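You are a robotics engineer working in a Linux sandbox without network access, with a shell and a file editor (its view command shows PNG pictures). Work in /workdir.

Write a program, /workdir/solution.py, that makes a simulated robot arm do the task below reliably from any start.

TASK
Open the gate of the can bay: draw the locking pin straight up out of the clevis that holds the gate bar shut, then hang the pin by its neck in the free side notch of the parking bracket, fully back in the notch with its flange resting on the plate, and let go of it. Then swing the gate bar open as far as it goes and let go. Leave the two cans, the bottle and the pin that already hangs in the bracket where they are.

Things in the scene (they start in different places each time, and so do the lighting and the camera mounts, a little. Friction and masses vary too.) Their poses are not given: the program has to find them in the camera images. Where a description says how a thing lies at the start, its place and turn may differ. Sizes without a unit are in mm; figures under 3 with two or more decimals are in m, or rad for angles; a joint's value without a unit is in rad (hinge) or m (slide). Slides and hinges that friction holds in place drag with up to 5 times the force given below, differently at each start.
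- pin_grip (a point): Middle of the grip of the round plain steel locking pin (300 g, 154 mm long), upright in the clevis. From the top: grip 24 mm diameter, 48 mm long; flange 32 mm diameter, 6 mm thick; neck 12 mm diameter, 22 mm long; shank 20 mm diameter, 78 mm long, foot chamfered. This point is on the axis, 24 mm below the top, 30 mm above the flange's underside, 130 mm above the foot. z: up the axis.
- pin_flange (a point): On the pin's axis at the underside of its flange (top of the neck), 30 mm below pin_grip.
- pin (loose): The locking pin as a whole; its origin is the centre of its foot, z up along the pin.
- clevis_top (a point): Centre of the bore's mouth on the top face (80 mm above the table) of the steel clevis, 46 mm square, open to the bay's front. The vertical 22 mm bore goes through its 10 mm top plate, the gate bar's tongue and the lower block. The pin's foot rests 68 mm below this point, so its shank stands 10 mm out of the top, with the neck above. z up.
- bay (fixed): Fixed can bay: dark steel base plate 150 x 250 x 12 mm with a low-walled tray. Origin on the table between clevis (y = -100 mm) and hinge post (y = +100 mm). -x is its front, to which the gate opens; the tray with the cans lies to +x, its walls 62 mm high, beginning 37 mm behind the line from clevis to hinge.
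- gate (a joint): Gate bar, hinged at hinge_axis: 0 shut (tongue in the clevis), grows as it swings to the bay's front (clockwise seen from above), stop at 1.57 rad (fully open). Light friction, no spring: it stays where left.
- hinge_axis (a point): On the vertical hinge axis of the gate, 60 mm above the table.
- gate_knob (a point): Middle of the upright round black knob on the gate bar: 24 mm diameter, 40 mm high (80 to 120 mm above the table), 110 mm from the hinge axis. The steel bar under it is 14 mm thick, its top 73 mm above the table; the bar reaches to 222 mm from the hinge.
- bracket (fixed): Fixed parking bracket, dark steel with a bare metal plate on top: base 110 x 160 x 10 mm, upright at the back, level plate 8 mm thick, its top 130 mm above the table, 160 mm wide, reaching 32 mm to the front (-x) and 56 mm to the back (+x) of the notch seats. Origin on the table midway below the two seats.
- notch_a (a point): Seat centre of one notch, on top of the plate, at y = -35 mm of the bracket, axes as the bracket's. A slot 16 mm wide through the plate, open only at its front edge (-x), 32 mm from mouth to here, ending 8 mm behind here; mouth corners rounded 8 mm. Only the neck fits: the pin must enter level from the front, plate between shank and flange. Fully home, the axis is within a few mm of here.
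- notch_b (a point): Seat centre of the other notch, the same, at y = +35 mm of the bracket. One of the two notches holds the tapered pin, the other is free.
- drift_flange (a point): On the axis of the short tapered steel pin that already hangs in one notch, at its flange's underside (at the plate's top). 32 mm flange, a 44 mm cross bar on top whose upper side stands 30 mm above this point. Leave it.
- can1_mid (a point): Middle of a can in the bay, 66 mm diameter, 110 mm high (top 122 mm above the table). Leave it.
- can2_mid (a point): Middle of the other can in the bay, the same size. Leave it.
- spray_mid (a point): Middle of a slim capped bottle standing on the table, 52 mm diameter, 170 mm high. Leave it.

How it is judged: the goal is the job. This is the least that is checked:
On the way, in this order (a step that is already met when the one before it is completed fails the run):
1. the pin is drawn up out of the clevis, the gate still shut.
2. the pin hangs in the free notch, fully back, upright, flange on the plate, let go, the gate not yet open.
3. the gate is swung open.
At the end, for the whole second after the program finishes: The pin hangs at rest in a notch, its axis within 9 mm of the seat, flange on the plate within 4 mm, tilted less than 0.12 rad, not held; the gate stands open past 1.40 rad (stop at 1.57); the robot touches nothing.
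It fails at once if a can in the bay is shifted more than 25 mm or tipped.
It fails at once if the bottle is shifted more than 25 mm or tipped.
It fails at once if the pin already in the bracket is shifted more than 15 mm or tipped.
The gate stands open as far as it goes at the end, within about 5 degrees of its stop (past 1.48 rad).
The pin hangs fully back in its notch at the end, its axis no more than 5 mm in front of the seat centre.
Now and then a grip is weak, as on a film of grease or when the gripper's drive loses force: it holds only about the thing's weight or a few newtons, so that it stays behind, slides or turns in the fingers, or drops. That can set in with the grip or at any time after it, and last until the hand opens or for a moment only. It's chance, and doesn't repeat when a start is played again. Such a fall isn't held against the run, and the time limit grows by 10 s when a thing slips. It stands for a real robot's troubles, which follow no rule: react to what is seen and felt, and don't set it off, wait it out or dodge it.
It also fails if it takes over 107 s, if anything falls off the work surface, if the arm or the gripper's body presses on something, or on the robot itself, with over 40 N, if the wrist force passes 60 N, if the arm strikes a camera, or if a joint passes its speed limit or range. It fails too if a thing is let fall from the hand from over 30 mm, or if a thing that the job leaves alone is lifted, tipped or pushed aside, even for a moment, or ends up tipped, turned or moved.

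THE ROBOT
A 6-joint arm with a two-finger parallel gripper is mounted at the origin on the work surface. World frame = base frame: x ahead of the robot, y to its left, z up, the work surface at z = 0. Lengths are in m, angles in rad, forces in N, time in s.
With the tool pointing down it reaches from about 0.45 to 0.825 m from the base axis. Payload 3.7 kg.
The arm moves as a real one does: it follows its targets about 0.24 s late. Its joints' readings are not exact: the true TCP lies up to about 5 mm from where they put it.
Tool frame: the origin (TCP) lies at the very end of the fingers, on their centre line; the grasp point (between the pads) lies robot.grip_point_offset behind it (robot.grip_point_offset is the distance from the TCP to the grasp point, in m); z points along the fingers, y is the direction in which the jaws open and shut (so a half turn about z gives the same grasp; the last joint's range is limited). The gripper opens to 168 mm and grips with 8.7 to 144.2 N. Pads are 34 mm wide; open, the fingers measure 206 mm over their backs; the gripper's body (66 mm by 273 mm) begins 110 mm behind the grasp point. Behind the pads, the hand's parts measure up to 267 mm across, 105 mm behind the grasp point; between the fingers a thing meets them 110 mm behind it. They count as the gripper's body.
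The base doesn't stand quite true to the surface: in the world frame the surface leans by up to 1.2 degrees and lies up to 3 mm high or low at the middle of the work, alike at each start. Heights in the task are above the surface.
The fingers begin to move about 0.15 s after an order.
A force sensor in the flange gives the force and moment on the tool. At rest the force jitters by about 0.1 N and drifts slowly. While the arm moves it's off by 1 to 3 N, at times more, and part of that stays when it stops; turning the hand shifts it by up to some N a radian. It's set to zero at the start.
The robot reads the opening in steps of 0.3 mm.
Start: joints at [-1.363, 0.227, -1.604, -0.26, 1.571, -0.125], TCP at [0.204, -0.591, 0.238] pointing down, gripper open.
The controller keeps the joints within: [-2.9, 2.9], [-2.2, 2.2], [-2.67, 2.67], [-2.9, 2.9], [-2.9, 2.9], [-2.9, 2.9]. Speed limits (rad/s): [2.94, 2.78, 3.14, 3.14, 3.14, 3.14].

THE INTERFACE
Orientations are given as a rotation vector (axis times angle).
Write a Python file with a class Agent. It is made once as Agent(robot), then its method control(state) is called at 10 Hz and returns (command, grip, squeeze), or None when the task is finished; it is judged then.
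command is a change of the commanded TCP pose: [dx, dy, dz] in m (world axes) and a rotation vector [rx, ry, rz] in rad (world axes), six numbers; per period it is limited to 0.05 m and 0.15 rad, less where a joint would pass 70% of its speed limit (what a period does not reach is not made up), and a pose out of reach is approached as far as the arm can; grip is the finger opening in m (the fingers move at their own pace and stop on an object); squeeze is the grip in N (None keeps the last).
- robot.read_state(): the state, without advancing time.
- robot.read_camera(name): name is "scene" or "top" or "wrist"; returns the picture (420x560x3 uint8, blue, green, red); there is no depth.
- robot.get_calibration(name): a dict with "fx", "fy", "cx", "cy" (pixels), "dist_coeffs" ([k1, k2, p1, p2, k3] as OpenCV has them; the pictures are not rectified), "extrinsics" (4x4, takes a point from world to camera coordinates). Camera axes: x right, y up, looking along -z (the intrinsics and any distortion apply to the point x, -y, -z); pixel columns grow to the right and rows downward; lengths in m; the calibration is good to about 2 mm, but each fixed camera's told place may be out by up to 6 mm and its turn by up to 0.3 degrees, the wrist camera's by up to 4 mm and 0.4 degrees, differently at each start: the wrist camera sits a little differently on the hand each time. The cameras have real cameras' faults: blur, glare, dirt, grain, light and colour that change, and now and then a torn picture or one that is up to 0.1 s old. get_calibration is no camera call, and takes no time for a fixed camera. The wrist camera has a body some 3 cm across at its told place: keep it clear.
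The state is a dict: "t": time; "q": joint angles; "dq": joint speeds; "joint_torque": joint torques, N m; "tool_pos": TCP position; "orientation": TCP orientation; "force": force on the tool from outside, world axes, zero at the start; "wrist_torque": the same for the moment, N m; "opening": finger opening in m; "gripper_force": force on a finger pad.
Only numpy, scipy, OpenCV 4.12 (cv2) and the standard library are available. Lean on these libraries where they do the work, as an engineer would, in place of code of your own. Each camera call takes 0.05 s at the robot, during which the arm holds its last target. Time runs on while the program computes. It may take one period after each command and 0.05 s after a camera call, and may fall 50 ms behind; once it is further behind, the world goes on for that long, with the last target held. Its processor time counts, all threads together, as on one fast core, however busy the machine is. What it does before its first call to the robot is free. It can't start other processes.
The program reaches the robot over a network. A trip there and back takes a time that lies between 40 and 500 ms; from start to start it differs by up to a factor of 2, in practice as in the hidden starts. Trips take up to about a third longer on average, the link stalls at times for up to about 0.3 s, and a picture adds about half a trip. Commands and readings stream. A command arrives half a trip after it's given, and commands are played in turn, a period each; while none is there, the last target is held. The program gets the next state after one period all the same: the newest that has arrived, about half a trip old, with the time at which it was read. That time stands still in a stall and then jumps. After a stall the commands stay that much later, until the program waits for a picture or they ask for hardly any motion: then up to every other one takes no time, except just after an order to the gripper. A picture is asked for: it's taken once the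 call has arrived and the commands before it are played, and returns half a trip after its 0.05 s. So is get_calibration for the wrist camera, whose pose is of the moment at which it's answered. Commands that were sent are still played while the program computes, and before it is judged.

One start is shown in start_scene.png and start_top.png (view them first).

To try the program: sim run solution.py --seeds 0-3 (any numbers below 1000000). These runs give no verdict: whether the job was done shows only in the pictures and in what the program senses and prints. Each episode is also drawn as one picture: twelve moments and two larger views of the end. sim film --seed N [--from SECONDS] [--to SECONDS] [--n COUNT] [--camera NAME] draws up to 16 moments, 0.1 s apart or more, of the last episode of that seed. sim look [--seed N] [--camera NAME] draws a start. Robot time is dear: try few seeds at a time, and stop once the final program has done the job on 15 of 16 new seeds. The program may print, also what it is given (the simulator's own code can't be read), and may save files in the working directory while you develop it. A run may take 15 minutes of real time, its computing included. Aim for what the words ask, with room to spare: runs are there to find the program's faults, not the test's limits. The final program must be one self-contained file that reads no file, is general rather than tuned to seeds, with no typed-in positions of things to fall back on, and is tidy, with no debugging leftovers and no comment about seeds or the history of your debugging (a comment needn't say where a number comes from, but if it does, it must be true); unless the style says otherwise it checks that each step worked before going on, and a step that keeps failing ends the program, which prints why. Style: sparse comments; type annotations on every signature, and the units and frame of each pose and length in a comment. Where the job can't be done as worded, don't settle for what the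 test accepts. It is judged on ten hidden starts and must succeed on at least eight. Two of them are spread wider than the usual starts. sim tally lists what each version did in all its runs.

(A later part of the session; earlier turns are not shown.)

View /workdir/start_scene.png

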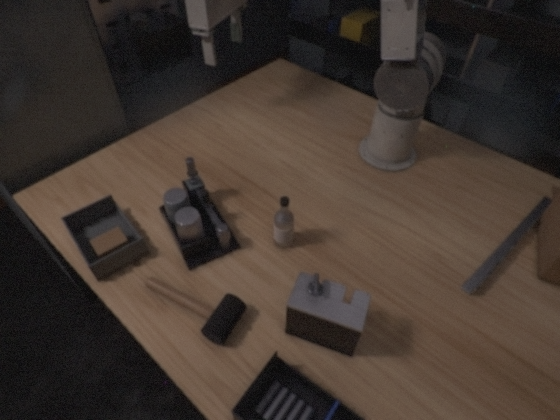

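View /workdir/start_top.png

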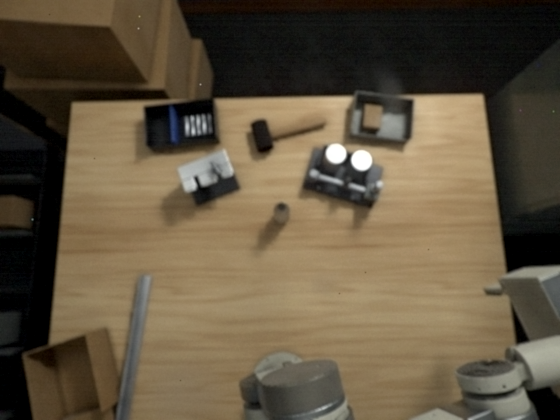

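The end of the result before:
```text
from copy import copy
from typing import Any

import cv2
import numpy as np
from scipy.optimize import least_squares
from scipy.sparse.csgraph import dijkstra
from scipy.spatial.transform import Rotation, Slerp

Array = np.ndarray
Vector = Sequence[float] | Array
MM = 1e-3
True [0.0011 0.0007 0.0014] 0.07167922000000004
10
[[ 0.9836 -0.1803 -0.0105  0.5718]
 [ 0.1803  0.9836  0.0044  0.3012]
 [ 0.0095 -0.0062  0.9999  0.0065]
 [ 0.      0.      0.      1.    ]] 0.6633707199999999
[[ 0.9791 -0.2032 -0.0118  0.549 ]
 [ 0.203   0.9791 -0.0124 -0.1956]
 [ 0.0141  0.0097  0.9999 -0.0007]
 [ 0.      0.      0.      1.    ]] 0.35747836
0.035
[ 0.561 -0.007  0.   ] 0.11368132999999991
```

```bash
cd /workdir/dev; cat part1.py part2.py part3.py wrap.py > run.py; cd ..; sim run dev/run.py --seeds 1; cd dev; python3 show.py fits -; python3 show.py views -; python3 show.py ticks - 0 100 2
```

```text
seed 1: stopped at 51.46 s: the force at the wrist passed 60 N (51.46 s, 1.12 s of it while the program computed)
  peaks (forces smoothed over 0.04 s; joint_speed as a share of its limit): {'wrist_N': 60.1, 'joint_speed': 0.42}
  printed:
    dev/logs/217345_6032.pkl
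    -0.035
    [0.793 0.051 0.   ]
    off [0. 0. 0.]
    back [ 0.0038 -0.0342  0.1477] [ 0.006 -0.035  0.149]
    down [ 0.0027 -0.0347  0.1418] [ 0.0016 -0.0354  0.1385]
    1.6199999999999974 [-0.0013 -0.0003 -0.    ]
seed 1 drawn, picture: /workdir/pics/film_4_1.png
1 run
4.6 other [-0.6 -3.8 -0.4] [-3.1  0.0 -0.0] 0.97
4.6 LOCKED_BAY [ 562.8 -230.1    2.1] [-94.4 -11.7   4.1] 0.92
4.6 BRACKET [605.3 334.4   6.7] [-95.8  -9.2  10.6] 0.74
8.5 LOCKED_BAY [ 566.0 -234.5    0.0] [-99.4 -15.3   5.0] 0.89
21.9 BRACKET [602.8 340.4   5.1] [-92.3 -11.9  16.1] 0.88
41.2 SHUT_BAY [ 564.9 -233.9   -1.9] [-99.7 -12.6   3.8] 0.94
0.1 go/move [ 204.2 -590.6  238.3] e [0.6 1.4 0.2] F [-0.0 -0.0 -0.0] o 168.1 0
1.1 go/move [ 204.2 -590.6  238.4] e [ 9.5 21.0  3.2] F [-0.1  0.2  0.2] o 168.1 0
1.3 go/move [ 204.2 -590.6  238.6] e [30.2 67.1 10.1] F [-0.0  0.3  0.2] o 168.1 0
1.5 go/move [ 205.9 -586.0  239.0] e [ 52.6 116.2  18.1] F [-0.2 -0.8 -0.8] o 168.1 0
1.7 go/move [ 220.1 -555.8  243.9] e [ 62.6 139.7  21.5] F [-1.0 -1.6 -0.6] o 168.1 0
1.9 go/move [ 241.8 -509.8  252.7] e [ 65.0 147.5  21.0] F [1.1 0.2 0.7] o 168.1 0
2.1 go/move [ 265.9 -457.6  261.6] e [ 65.1 148.9  20.5] F [ 0.8  1.0 -0.0] o 168.1 0
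2.3 go/move [ 289.2 -406.4  269.5] e [ 66.0 151.4  20.9] F [2.2 1.8 0.6] o 168.1 0
2.5 go/move [ 314.5 -350.6  278.1] e [ 64.9 149.2  20.7] F [ 1.5  2.0 -0.2] o 168.1 0
2.7 go/move [ 337.1 -300.5  285.9] e [ 66.5 152.9  21.2] F [1.5 1.7 0.8] o 168.1 0
2.9 go/move [ 359.9 -249.5  293.3] e [ 67.8 155.5  22.1] F [0.8 2.5 0.9] o 168.1 0
3.1 go/move [ 383.4 -195.9  300.4] e [ 67.8 154.2  23.1] F [ 1.2  2.8 -1.7] o 168.1 0
3.3 go/move [ 407.5 -142.4  309.4] e [ 59.1 134.9  19.4] F [ 2.0  3.6 -0.7] o 168.1 0
3.5 go/move [431.4 -89.0 317.9] e [38.6 89.0 12.1] F [ 1.5  2.9 -1.5] o 168.1 0
3.7 go/settle/wait [452.6 -40.1 325.0] e [17.4 40.1  5.0] F [ 1.3  4.3 -0.7] o 168.1 0
3.9 go/settle/wait [464.9 -10.3 328.8] e [ 5.1 10.3  1.2] F [1.6 5.4 0.5] o 168.1 0
4.1 go/settle/wait [468.8  -2.7 330.1] e [ 1.2  2.7 -0.1] F [ 1.4  4.9 -0.8] o 168.1 0
4.3 tare/wait [469.7  -1.4 330.4] e [ 0.3  1.4 -0.4] F [ 1.1  4.4 -0.2] o 168.1 0
4.5 tare/wait [469.9  -0.7 330.3] e [ 0.1  0.7 -0.3] F [ 0.9  3.9 -0.4] o 168.1 0
6.1 go/move [470.0  -0.2 330.1] e [ 1.7 -7.0 -3.0] F [-0.2 -0.1  0.5] o 168.1 0
6.3 go/move [470.0  -0.2 330.1] e [  9.8 -39.3 -15.6] F [-0.2 -0.3  0.2] o 168.1 0
6.5 go/move [470.4  -1.0 330.0] e [ 21.7 -87.9 -34.8] F [-0.1  0.5  0.5] o 154.7 0
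6.7 go/move [474.7 -15.9 324.7] e [  29.9 -123.8  -49.5] F [0.2 1.1 1.4] o 122.8 0
6.9 go/move [482.1 -45.1 313.1] e [  35.2 -145.4  -57.8] F [0.1 0.6 0.5] o 96.7 0
7.1 go/move [493.7 -91.8 294.8] e [  36.1 -149.4  -59.4] F [0.2 1.2 0.7] o 65.7 0
7.3 go/move [ 507.3 -150.1  270.6] e [  34.9 -140.6  -54.5] F [-0.2 -0.3  0.7] o 50.2 0
7.5 go/move [ 519.1 -198.6  251.6] e [  31.0 -124.3  -48.3] F [-0.2  0.4  1.3] o 49.9 0
7.7 go/move [ 530.9 -247.2  232.6] e [ 21.1 -83.0 -32.0] F [0.7 0.2 0.9] o 49.9 0
7.9 go/settle/wait [ 541.9 -296.2  212.0] e [ 10.0 -33.9 -11.4] F [ 0.2 -1.4  0.7] o 49.9 0
8.1 go/settle/wait [ 547.6 -321.8  200.8] e [ 4.4 -8.4 -0.3] F [ 1.1 -0.9 -0.4] o 49.9 0
8.3 go/settle/wait [ 551.1 -328.1  201.5] e [ 0.8 -2.1 -0.9] F [0.0 0.1 0.8] o 49.9 0
8.5 go/move [ 552.2 -329.4  201.8] e [-0.2 -0.8 -2.5] F [0.0 0.6 1.0] o 49.9 0
9.2 go/move [ 552.0 -330.3  200.7] e [  0.3  -0.6 -13.0] F [-0.0  0.6  0.8] o 49.9 0
9.4 go/move [ 552.2 -330.5  200.7] e [  0.6  -1.4 -30.2] F [-0.2  0.4  0.4] o 48.3 0
9.6 go/move [ 552.9 -331.1  199.0] e [  0.4  -1.8 -45.6] F [0.1 0.5 1.9] o 40.1 0
9.8 go/move [ 552.7 -331.4  185.4] e [  1.1  -2.5 -49.2] F [0.8 0.3 1.1] o 40.1 0
10.0 go/move [ 552.8 -332.0  171.5] e [  1.3  -2.5 -46.9] F [0.1 0.2 0.1] o 40.1 0
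10.2 go/settle/wait [ 553.4 -333.2  152.7] e [  0.7  -1.5 -29.3] F [ 0.7 -0.5  0.8] o 40.1 0
10.4 go/settle/wait [ 553.8 -334.0  135.6] e [  0.4  -0.6 -12.2] F [0.4 0.4 0.9] o 40.1 0
10.6 go/settle/wait [ 553.9 -334.5  125.7] e [ 0.3 -0.2 -2.4] F [ 0.6  0.1 -0.3] o 40.1 0
10.8 tare/wait [ 554.4 -334.9  124.6] e [-0.2  0.2 -1.2] F [0.6 0.2 0.8] o 40.1 0
11.0 tare/wait [ 554.3 -334.9  124.0] e [-0.2  0.2 -0.7] F [0.8 0.4 0.8] o 40.1 0
11.2 close [ 554.2 -334.8  123.6] e [-0.1  0.2 -0.3] F [-0.2 -0.4 -0.0] o 40.1 0
11.4 close [ 554.2 -334.8  123.5] e [-0.1  0.2 -0.2] F [-0.3 -0.2 -0.1] o 40.1 0
11.6 close [ 554.2 -334.8  123.5] e [-0.0  0.2 -0.2] F [-0.2 -0.3 -0.1] o 33.7 0
11.8 close [ 554.2 -334.7  123.5] e [-0.1  0.1 -0.2] F [-0.1 -0.3 -0.0] o 23.4 20
12.0 close [ 554.2 -334.7  123.5] e [-0.1  0.1 -0.2] F [ 0.0 -0.3 -0.1] o 23.4 20
12.2 close [ 554.2 -334.7  123.5] e [-0.1  0.1 -0.2] F [-0.1 -0.4  0.2] o 23.1 60
12.4  [ 554.2 -334.7  123.5] e [-0.1  0.1  2.3] F [-0.1 -0.4  0.0] o 23.1 60
12.6  [ 554.2 -334.7  123.5] e [-0.2  0.1  9.5] F [ 0.1 -0.3  0.2] o 23.1 60
12.8  [ 554.2 -334.7  123.5] e [-0.3  0.0 17.2] F [-0.0 -0.2  1.0] o 23.1 60
13.0  [ 553.1 -334.0  125.4] e [ 0.6 -0.8 23.0] F [ 0.5 -1.1 -4.1] o 23.1 60
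13.2  [ 553.8 -334.6  133.6] e [-0.2 -0.2 22.6] F [ 0.0 -0.0 -4.0] o 23.1 60
13.4  [ 553.9 -334.8  141.5] e [-0.4 -0.0 22.4] F [-0.0 -0.2 -4.3] o 23.1 60
13.6  [ 553.8 -334.8  149.1] e [-0.4 -0.0 22.5] F [-0.1 -0.1 -4.4] o 23.1 60
13.8  [ 553.7 -334.9  157.2] e [-0.4  0.0 22.1] F [ 0.0 -0.2 -4.6] o 23.1 60
14.0  [ 553.6 -334.9  164.3] e [-0.4  0.0 22.8] F [-0.1 -0.4 -4.4] o 23.1 60
14.2  [ 553.5 -335.0  172.7] e [-0.4  0.0 22.1] F [-0.3 -0.0 -3.7] o 23.1 60
14.4  [ 553.4 -335.0  179.4] e [-0.5  0.0 23.1] F [-0.6  0.3 -4.1] o 23.1 60
14.6  [ 553.3 -335.1  187.8] e [-0.4  0.0 20.0] F [-0.2  0.3 -4.2] o 23.1 60
14.8 settle/wait [ 553.2 -335.1  195.5] e [-0.3  0.1 12.8] F [-0.1 -0.2 -3.8] o 23.1 60
15.0 settle/wait [ 553.1 -335.2  203.2] e [-0.2  0.2  5.1] F [-0.3 -0.6 -3.9] o 23.1 60
15.2 settle/wait [ 553.0 -335.3  207.3] e [-0.1  0.2  1.1] F [-0.4 -0.2 -4.2] o 23.1 60
15.4 wait [ 552.8 -335.1  208.0] e [0.0 0.1 0.3] F [-0.2 -0.3 -4.1] o 23.1 60
15.6 go/move [ 552.9 -335.2  208.3] e [0.0 0.1 1.1] F [-0.9 -0.2 -4.8] o 23.1 60
16.2 go/move [ 552.9 -335.2  208.5] e [-0.0  0.2 15.2] F [-1.0 -0.2 -4.4] o 23.1 60
16.4 go/move [ 552.8 -335.1  208.7] e [ 0.0  0.1 48.6] F [-0.5 -0.3 -4.7] o 23.1 60
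16.6 go/move [ 552.7 -335.0  212.3] e [ 0.2 -0.0 84.2] F [-0.5  0.1 -4.7] o 23.1 60
16.8 go/move [ 552.8 -335.1  231.6] e [-0.6 17.3 86.9] F [ 0.3  0.3 -5.7] o 23.1 60
17.0 go/move [ 553.4 -335.6  259.2] e [-2.4 56.9 59.7] F [-0.1 -0.4 -4.2] o 23.1 60
17.2 go/move [ 553.5 -334.6  302.9] e [-3.9 95.1 16.4] F [-0.3 -2.9 -2.0] o 23.1 60
17.4 go/move [ 552.3 -308.6  316.5] e [ -4.0 108.2   3.2] F [-0.4 -0.7 -2.4] o 23.1 60
17.6 go/move [ 551.0 -269.5  319.1] e [ -4.1 108.3   0.9] F [-1.0 -1.2 -4.0] o 23.1 60
17.8 go/move [ 549.9 -234.2  319.6] e [ -4.4 112.1   0.9] F [-0.2  0.1 -3.5] o 23.1 60
18.1 go/move [ 548.7 -192.2  320.1] e [ -4.4 109.2   0.8] F [ 0.2 -0.2 -3.9] o 23.1 60
18.2 go/move [ 547.4 -154.8  320.4] e [ -4.5 110.9   0.8] F [ 0.4  0.2 -3.1] o 23.1 60
18.4 go/move [ 546.2 -117.4  320.9] e [ -4.7 112.7   0.7] F [-0.4 -0.7 -3.8] o 23.1 60
18.6 go/move [545.1 -78.4 321.6] e [ -5.0 112.8   0.4] F [ 0.1 -0.5 -3.7] o 23.1 60
18.9 go/move [543.6 -36.0 322.0] e [ -4.8 109.5   0.4] F [ 0.5  0.2 -3.4] o 23.1 60
19.0 go/move [542.4  -0.1 322.3] e [ -4.9 112.8   0.5] F [-0.9 -0.6 -3.6] o 23.1 60
19.2 go/move [540.4  40.7 322.4] e [ -4.2 111.1   0.8] F [ 0.1 -0.5 -3.7] o 23.1 60
19.4 go/move [538.9  78.1 322.9] e [ -4.0 112.8   0.7] F [-0.3 -0.5 -3.7] o 23.1 60
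19.6 go/move [537.5 117.2 323.2] e [ -4.0 112.8   0.7] F [-0.7 -0.6 -3.9] o 23.1 60
19.8 go/move [536.0 157.9 323.6] e [ -3.9 111.3   0.7] F [-0.1 -1.0 -4.0] o 23.1 60
20.0 go/move [534.7 195.3 324.0] e [ -3.8 109.4  -3.0] F [-1.0 -0.6 -3.8] o 23.1 60
20.2 go/move [533.2 236.5 324.5] e [ -2.2  68.2 -42.5] F [ 0.2 -0.1 -4.0] o 23.1 60
20.4 go/move [532.0 273.3 324.6] e [ -1.0  31.4 -81.8] F [ 0.7  0.5 -3.5] o 23.1 60
20.6 go/move [531.7 299.7 309.5] e [  -0.8    5.0 -105.8] F [-0.1  1.1 -2.2] o 23.1 60
20.9 go/move [531.7 304.0 275.7] e [  -0.8    0.7 -105.7] F [-0.7 -0.4 -3.7] o 23.1 60
21.0 go/move [531.9 304.7 239.2] e [ -1.0   0.0 -83.5] F [-0.7 -0.5 -3.0] o 23.1 60
21.2 go/settle/wait [531.7 304.8 203.3] e [ -0.8  -0.0 -48.7] F [-1.3  0.2 -4.1] o 23.1 60
21.4 go/settle/wait [530.8 304.4 170.5] e [  0.1   0.3 -15.8] F [-0.4 -0.2 -4.5] o 23.1 60
21.6 go/settle/wait [530.8 304.4 158.4] e [ 0.1  0.3 -3.7] F [-0.4 -0.1 -4.0] o 23.1 60
21.8 go/settle/wait [531.3 304.7 156.6] e [-0.4 -0.0 -1.9] F [-0.2  0.2 -3.1] o 23.1 60
22.5 go/move [531.0 304.6 154.9] e [ 4.6  0.7 -0.6] F [-0.6 -0.1 -3.2] o 23.1 60
22.6 go/move [531.0 304.5 154.8] e [17.3  2.2 -1.5] F [-0.6 -0.3 -3.5] o 23.1 60
22.9 go/move [531.5 304.8 154.1] e [21.5  2.6 -1.1] F [-0.7 -0.1 -3.5] o 23.1 60
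23.1 go/settle/wait [539.6 306.0 154.5] e [13.4  1.3 -1.5] F [-1.0  0.4 -3.4] o 23.1 60
23.3 go/settle/wait [548.7 306.4 152.6] e [4.3 0.9 0.4] F [ 0.1 -0.2 -4.0] o 23.1 60
23.5 go/settle/wait [552.1 307.0 153.0] e [0.8 0.4 0.0] F [-0.4 -0.1 -3.5] o 23.1 60
23.6 wait [552.8 307.2 153.5] e [ 0.1  0.1 -0.5] F [-0.8  0.0 -3.8] o 23.1 60
23.9 move [552.9 307.2 153.2] e [ 0.4  0.1 -0.2] F [-0.3 -0.3 -3.7] o 23.1 60
24.1 move [553.0 307.2 153.2] e [ 4.2 -0.2 -0.1] F [-0.2 -0.0 -4.0] o 23.1 60
24.3 move [553.1 307.1 153.2] e [ 9.9 -0.8 -0.1] F [-0.5 -0.0 -3.9] o 23.1 60
24.5 move [554.5 307.1 153.3] e [14.1 -1.2 -0.2] F [-1.0 -0.2 -3.8] o 23.1 60
24.7 move [559.0 306.6 153.2] e [15.3 -1.3  0.0] F [-0.7  0.2 -3.8] o 23.1 60
24.9 move [564.4 306.0 153.1] e [15.6 -1.2  0.1] F [-0.6 -0.5 -3.5] o 23.1 60
25.1 move [570.1 305.5 153.3] e [15.6 -1.3  0.1] F [-0.5 -0.3 -3.8] o 23.1 60
25.3 move [575.4 305.1 153.3] e [15.6 -1.3  0.1] F [-0.5  0.1 -3.6] o 23.1 60
25.5 move [581.0 304.6 153.4] e [11.8 -1.0 -0.0] F [-0.7 -0.3 -3.9] o 23.1 60
25.7  [586.8 304.0 153.5] e [ 7.0 -0.5 -0.1] F [-0.0 -0.0 -3.8] o 23.1 60
25.9  [591.0 303.6 153.3] e [ 3.8 -0.1  0.1] F [-0.6  0.4 -4.0] o 23.1 60
26.1  [592.7 303.5 153.6] e [ 3.1 -0.1 -0.1] F [ 0.2 -0.6 -4.0] o 23.1 60
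26.3  [593.9 303.4 153.7] e [ 2.9 -0.2 -0.2] F [-0.5 -0.3 -4.0] o 23.1 60
26.4  [594.7 303.3 153.6] e [ 3.0 -0.1 -0.1] F [-0.7 -0.4 -4.0] o 23.1 60
26.7  [595.9 303.2 153.6] e [ 2.8 -0.1 -0.1] F [-0.4 -0.5 -3.8] o 23.1 60
26.8  [596.6 303.1 153.6] e [ 3.1 -0.2 -0.1] F [-0.9 -0.7 -3.5] o 23.1 60
27.0  [597.7 303.0 153.6] e [ 3.0 -0.1 -0.1] F [-0.6 -0.1 -4.1] o 23.1 60
27.3  [598.8 302.9 153.6] e [ 2.9 -0.1 -0.1] F [-0.7 -0.4 -4.3] o 23.1 60
27.4  [599.7 302.8 153.6] e [ 3.1 -0.2 -0.1] F [-0.6 -0.0 -4.5] o 23.1 60
27.7  [600.3 302.9 153.3] e [ 3.5 -0.3  0.2] F [-5.3 -0.5 -3.3] o 23.1 60
27.9 wait [600.7 303.1 153.0] e [ 3.0 -0.5  0.5] F [-9.0  0.1 -2.1] o 23.1 60
28.1 wait [601.2 303.3 152.6] e [ 2.5 -0.7  0.9] F [-12.5  -0.4  -1.1] o 23.1 60
28.3 wait [601.5 303.5 152.3] e [ 2.2 -1.0  1.3] F [-15.0  -0.5  -0.4] o 23.1 60
28.5 wait [601.6 303.6 152.2] e [ 2.1 -1.0  1.3] F [-15.7  -0.8  -0.0] o 23.1 60
28.6 wait [601.6 303.6 152.2] e [ 2.1 -1.0  1.3] F [-16.0  -0.9  -0.4] o 23.1 60
28.9 wait [601.6 303.6 152.2] e [ 2.1 -1.0  1.3] F [-15.7  -0.8  -0.4] o 23.1 60
29.1  [601.6 303.6 152.2] e [ 1.4 -1.0  1.3] F [-15.7  -0.8  -0.3] o 23.1 60
29.3  [601.6 303.6 152.2] e [ 0.7 -1.1  1.3] F [-15.9  -1.0  -0.2] o 23.1 60
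29.5  [601.6 303.6 152.2] e [-0.0 -1.1  1.3] F [-15.6  -0.8  -0.0] o 23.1 60
29.6  [601.6 303.6 152.2] e [-0.7 -1.2  1.3] F [-15.2  -0.5  -0.3] o 23.1 60
29.9  [601.0 303.6 152.1] e [-0.6 -1.0  1.4] F [-9.2  2.2 -4.1] o 23.1 60
30.1  [600.6 303.4 152.2] e [-0.5 -0.8  1.2] F [-6.7  0.8 -4.6] o 23.1 60
30.3  [600.4 303.1 152.6] e [-0.4 -0.5  0.9] F [-4.9  1.1 -4.5] o 23.1 60
30.5  [600.4 302.5 153.0] e [-0.6  0.1  0.5] F [-4.8  1.5 -4.7] o 23.1 60
30.7  [600.3 302.2 153.4] e [-0.7  0.5  0.0] F [-4.7  1.4 -4.7] o 23.1 60
30.9  [600.2 302.2 153.6] e [-0.7  0.6 -0.1] F [-3.8  0.7 -4.5] o 23.1 60
31.1  [600.1 302.2 153.7] e [-0.6  0.5 -1.3] F [-3.2  0.1 -4.5] o 23.1 60
31.3  [599.9 302.3 153.8] e [-0.5  0.4 -2.3] F [-2.2  0.1 -4.2] o 23.1 60
31.5  [599.9 302.4 153.8] e [-0.4  0.3 -3.3] F [-1.9 -0.1 -3.7] o 23.1 60
31.7  [599.9 302.5 153.5] e [-0.4  0.2 -4.1] F [-2.2 -0.0 -3.6] o 23.1 60
31.9  [599.8 302.5 152.2] e [-0.3  0.3 -3.8] F [-1.9 -0.1 -3.4] o 23.1 60
32.1  [599.7 302.4 150.8] e [-0.2  0.3 -3.4] F [-0.4 -0.0 -3.5] o 23.1 60
32.3  [599.6 302.5 149.8] e [-0.1  0.3 -3.3] F [-0.6 -0.2 -3.7] o 23.1 60
32.5  [599.6 302.5 148.7] e [-0.1  0.2 -3.3] F [-0.8  0.2 -3.1] o 23.1 60
32.6  [599.5 302.5 147.8] e [-0.0  0.2 -3.3] F [-0.6 -0.3 -3.5] o 23.1 60
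32.9  [599.5 302.6 146.7] e [-0.0  0.2 -3.2] F [-0.3 -0.0 -3.3] o 23.1 60
33.0 wait [599.9 302.7 146.3] e [-0.4  0.0 -3.3] F [-4.7 -1.5  4.9] o 23.1 60
33.2 wait [600.2 302.9 146.3] e [-0.7 -0.2 -3.3] F [-13.3  -4.6  16.4] o 23.1 60
33.5 wait [600.5 303.2 146.3] e [-1.0 -0.5 -3.3] F [-21.4  -7.0  27.3] o 23.1 60
33.6  [600.6 303.3 146.2] e [-1.9 -0.9 -2.4] F [-24.4  -8.4  30.8] o 23.1 60
33.9  [600.7 303.4 146.3] e [-2.7 -1.2 -1.4] F [-24.5  -8.0  30.8] o 23.1 60
34.1  [600.6 303.4 146.2] e [-3.3 -1.4 -0.5] F [-24.4  -8.0  33.6] o 23.1 60
34.3  [600.2 303.4 146.2] e [-3.5 -1.5  0.5] F [-10.8  -2.6  19.6] o 23.1 60
34.4  [599.7 303.2 146.3] e [-3.0 -1.4  0.8] F [0.8 0.7 6.7] o 23.1 60
34.6  [598.3 302.7 146.3] e [-1.6 -0.9  1.0] F [1.2 0.4 4.5] o 23.1 60
34.9  [596.7 302.0 146.3] e [ 0.1 -0.2  0.9] F [ 0.7  0.0 -0.4] o 23.1 60
35.1 open/wait [596.2 301.8 146.4] e [0.5 0.0 0.9] F [ 0.7  1.5 -3.5] o 23.1 60
35.2 open/wait [596.1 301.8 146.6] e [0.6 0.0 0.7] F [-0.1  1.9 -3.8] o 23.1 60
35.5 open/wait [596.2 301.8 146.8] e [0.6 0.0 0.4] F [-0.6  1.5 -3.8] o 23.1 60
35.7 go/move [596.7 301.5 147.4] e [0.0 0.4 1.0] F [-0.2  0.0  0.1] o 35.0 0
35.9 go/move [596.8 301.5 147.6] e [-0.1  0.3 12.8] F [-0.7 -0.2  0.0] o 35.9 0
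36.1 go/move [596.9 301.5 147.6] e [-0.2  0.4 30.2] F [-0.5 -0.1 -0.1] o 35.9 0
36.3 go/move [596.7 301.3 149.8] e [ 0.0  0.5 45.6] F [-0.9  0.1 -0.8] o 35.9 0
36.5 go/move [596.9 301.4 160.0] e [-0.1  0.5 51.7] F [-0.7 -0.3 -0.4] o 35.9 0
36.6 go/move [597.2 301.7 176.7] e [-0.5  0.2 40.6] F [-0.7 -0.2 -0.4] o 35.9 0
36.9 go/settle/wait [597.1 301.7 194.9] e [-0.3  0.1 22.3] F [-0.3 -0.5 -0.4] o 35.9 0
37.1 go/settle/wait [597.2 301.8 209.9] e [-0.5  0.0  7.3] F [-0.5 -0.0  0.4] o 35.9 0
37.3 go/settle/wait [596.9 301.7 215.6] e [-0.2  0.1  1.6] F [-0.7 -0.0 -0.5] o 35.9 0
37.9 go/move [596.7 301.7 217.3] e [-0.5 -8.0 -0.2] F [-0.3 -0.0 -0.7] o 35.9 0
38.1 go/move [596.8 301.7 217.3] e [ -2.7 -44.7  -0.7] F [-0.1 -0.0 -0.8] o 35.9 0
38.3 go/move [596.8 300.2 217.8] e [ -6.2 -99.4  -1.9] F [ 1.0  0.4 -0.1] o 43.2 0
38.5 go/move [595.4 282.7 216.7] e [  -8.3 -139.8   -1.6] F [ 0.2  1.5 -0.2] o 44.1 0
38.7 go/move [593.6 245.1 216.5] e [ -10.0 -159.8   -2.2] F [-0.1  1.2 -0.3] o 44.1 0
38.9 go/move [591.0 188.5 216.8] e [ -10.9 -161.1   -3.2] F [-0.7  0.3 -1.4] o 44.1 0
39.1 go/move [588.0 133.6 216.2] e [ -11.4 -164.0   -3.4] F [-0.7  1.8  0.2] o 44.1 0
39.3 go/move [584.5  76.0 215.5] e [ -11.4 -164.2   -3.4] F [-1.1  0.9 -0.1] o 44.1 0
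39.5 go/move [580.8  16.0 214.6] e [ -11.2 -161.9   -3.4] F [-0.2  0.5 -0.4] o 44.1 0
39.7 go/move [577.3 -41.7 213.9] e [ -11.2 -162.0   -3.5] F [-0.4  1.1 -0.4] o 44.1 0
39.9 go/move [573.9 -84.8 213.1] e [ -10.3 -160.1  -18.2] F [-1.3  0.3  0.1] o 44.1 0
40.1 go/move [ 570.0 -157.1  212.5] e [ -6.3 -87.8 -54.4] F [-0.9  0.0 -0.3] o 44.1 0
40.3 go/move [ 566.6 -205.9  211.2] e [ -3.0 -39.0 -61.2] F [ 0.3 -0.4  1.7] o 44.1 0
40.5 go/settle/wait [ 565.3 -237.4  195.2] e [ -1.7  -7.5 -45.3] F [-0.2 -2.2  1.2] o 44.1 0
40.7 go/settle/wait [ 563.3 -244.1  164.8] e [  0.3  -0.8 -14.9] F [-0.5 -0.8 -1.8] o 44.1 0
40.9 go/settle/wait [ 563.7 -244.9  153.7] e [-0.1 -0.0 -3.7] F [0.0 0.3 0.1] o 44.1 0
41.1 go/settle/wait [ 564.1 -245.1  151.7] e [-0.5  0.2 -1.8] F [ 0.0 -0.0  0.4] o 44.1 0
41.7 go/move [ 563.7 -245.1  150.1] e [-0.1  0.2 -5.8] F [-0.3 -0.1  0.6] o 44.1 0
41.9 go/move [ 563.6 -245.1  150.1] e [ -0.3   0.4 -22.2] F [-0.4  0.2  0.8] o 44.1 0
42.1 go/move [ 563.9 -245.2  148.7] e [ -0.8   0.7 -38.6] F [-0.6 -0.1  1.3] o 44.1 0
42.3 go/move [ 563.6 -245.1  140.4] e [ -0.8   0.8 -46.7] F [0.6 0.1 0.6] o 44.1 0
42.5 go/move [ 563.4 -244.9  124.9] e [ -0.6   0.7 -36.8] F [0.4 0.5 0.3] o 44.1 0
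42.7 go/settle/wait [ 562.9 -244.9  107.7] e [ -0.1   0.7 -19.7] F [-0.3 -0.1  0.5] o 44.1 0
42.9 go/settle/wait [ 562.5 -244.3   94.5] e [ 0.3  0.1 -6.4] F [-0.0  0.5 -0.5] o 44.1 0
43.1 go/settle/wait [ 562.8 -244.4   89.5] e [-0.0  0.2 -1.4] F [-0.5 -0.2  0.2] o 44.1 0
43.3 tare/wait [ 563.1 -244.5   89.1] e [-0.3  0.3 -1.0] F [-0.5  0.3  0.2] o 44.1 0
43.5 close [ 562.9 -244.4   88.5] e [-0.1  0.2 -0.4] F [ 0.3 -0.1 -0.2] o 44.1 0
43.7 close [ 562.9 -244.4   88.3] e [-0.1  0.2 -0.2] F [ 0.6 -0.1 -0.4] o 44.1 0
43.9 close [ 562.9 -244.4   88.2] e [-0.1  0.2 -0.2] F [ 0.5 -0.3  0.0] o 43.8 0
44.1 close [ 562.9 -244.4   88.3] e [-0.1  0.2 -0.2] F [0.8 0.2 1.2] o 23.7 21
44.3 close [ 562.9 -244.4   88.3] e [-0.1  0.2 -0.2] F [ 0.5 -0.5  1.4] o 23.7 20
44.5 close [ 562.9 -244.4   88.3] e [-0.1  0.2 -0.2] F [ 0.4 -0.2  1.6] o 23.7 20
44.7  [ 562.9 -244.4   88.3] e [-0.9  0.3 -0.2] F [ 1.5 -0.5  1.2] o 23.7 30
44.9  [ 562.9 -244.4   88.3] e [-8.8  1.4 -0.3] F [ 1.1 -0.5  1.3] o 23.7 30
45.1  [ 562.9 -244.4   88.3] e [-20.3   4.2  -0.4] F [ 1.4 -0.5  1.8] o 23.7 30
45.3  [ 561.3 -244.3   88.2] e [-29.8   7.9  -0.5] F [ 2.0 -3.1  6.5] o 23.7 30
45.5  [ 552.2 -242.9   88.2] e [-31.3  11.6  -0.6] F [ 1.7 -4.1  5.9] o 23.7 30
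45.7  [ 541.8 -240.3   88.2] e [-31.0  15.2  -0.7] F [ 1.1 -5.2  4.8] o 23.7 30
45.9  [ 531.0 -236.5   88.2] e [-29.5  18.5  -0.8] F [ 0.6 -3.6  5.8] o 23.7 30
46.1  [ 520.3 -231.3   88.2] e [-27.4  21.5  -0.8] F [ 0.1 -3.8  6.9] o 23.7 30
46.3  [ 510.5 -225.2   88.2] e [-25.1  24.4  -0.9] F [ 1.1 -1.7  7.4] o 23.7 30
46.5  [ 501.7 -218.3   88.2] e [-22.8  27.4  -1.0] F [ 0.3 -0.3  9.7] o 23.7 30
46.7  [ 493.0 -209.9   88.2] e [-19.5  29.4  -1.0] F [-1.1 -2.7 11.0] o 23.7 30
46.9  [ 485.5 -200.9   88.2] e [-16.5  31.4  -1.1] F [-3.6 -1.0 12.6] o 23.7 30
47.1  [ 479.1 -191.3   88.3] e [-13.2  33.0  -1.1] F [-4.3 -1.0 13.6] o 23.7 30
47.3  [ 473.9 -181.4   88.3] e [-10.1  34.8  -1.1] F [-6.6 -1.5 17.5] o 23.7 30
47.5  [ 469.5 -170.1   88.3] e [-6.6 34.4 -1.1] F [-8.1 -0.8 20.3] o 23.7 30
47.7  [ 466.5 -159.3   88.4] e [-4.0 27.4 -1.2] F [-12.0   0.9  23.0] o 23.7 30
47.9  [ 464.5 -147.8   88.4] e [-2.0 16.4 -1.2] F [-12.2   0.2  24.0] o 23.7 30
48.1  [ 463.8 -138.7   88.5] e [-1.3  8.4 -1.3] F [-6.6  0.1 18.5] o 23.7 30
48.3  [ 463.7 -133.9   88.6] e [-1.2  4.7 -1.3] F [-0.3 -0.6 13.5] o 23.7 30
48.5  [ 463.8 -132.6   88.6] e [-1.1  4.5 -1.3] F [ 0.2 -0.1 13.7] o 23.7 30
48.7  [ 463.8 -131.4   88.6] e [-1.1  4.4 -1.4] F [-0.8  0.0 13.7] o 23.7 30
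48.9  [ 463.8 -130.3   88.6] e [-1.0  4.5 -1.3] F [-0.9  0.4 14.6] o 23.7 30
49.1  [ 463.9 -129.2   88.6] e [-1.0  4.4 -1.3] F [-1.5 -0.4 15.3] o 23.7 30
49.3  [ 463.9 -128.2   88.6] e [-0.9  4.5 -1.3] F [-2.2  0.2 15.3] o 23.7 30
49.5  [ 464.0 -126.9   88.6] e [-0.9  4.3 -1.3] F [-2.9 -0.2 16.2] o 23.7 30
49.7  [ 464.1 -126.0   88.6] e [-0.8  4.5 -1.3] F [-3.7 -0.2 17.2] o 23.7 30
49.9  [ 464.2 -124.8   88.6] e [-0.8  4.4 -1.4] F [-3.5 -2.4 16.4] o 23.7 30
50.1  [ 464.2 -124.8   88.7] e [-0.6  5.4 -1.4] F [  7.9 -10.8   1.9] o 23.7 30
50.3  [ 464.2 -124.7   88.8] e [ 0.1  4.6 -1.9] F [ 17.2 -17.9 -10.3] o 23.7 30
50.5  [ 464.1 -124.7   88.8] e [ 0.9  3.7 -2.3] F [ 16.3 -21.9  -9.1] o 23.7 30
50.7  [ 464.0 -124.7   88.8] e [ 1.6  2.8 -2.8] F [ 16.8 -24.5 -12.4] o 23.7 30
50.9  [ 464.2 -124.8   88.6] e [ 1.4  2.2 -2.0] F [ -8.6 -11.8  22.0] o 23.7 30
51.1  [ 464.5 -124.9   88.3] e [ 0.4  2.3 -0.7] F [-32.7   1.0  48.6] o 23.7 30
51.3  [ 464.9 -125.0   87.8] e [-0.7  2.4  0.8] F [-34.1   3.2  48.0] o 23.7 30
```

View /workdir/dev/t.png

View /workdir/dev/s.png

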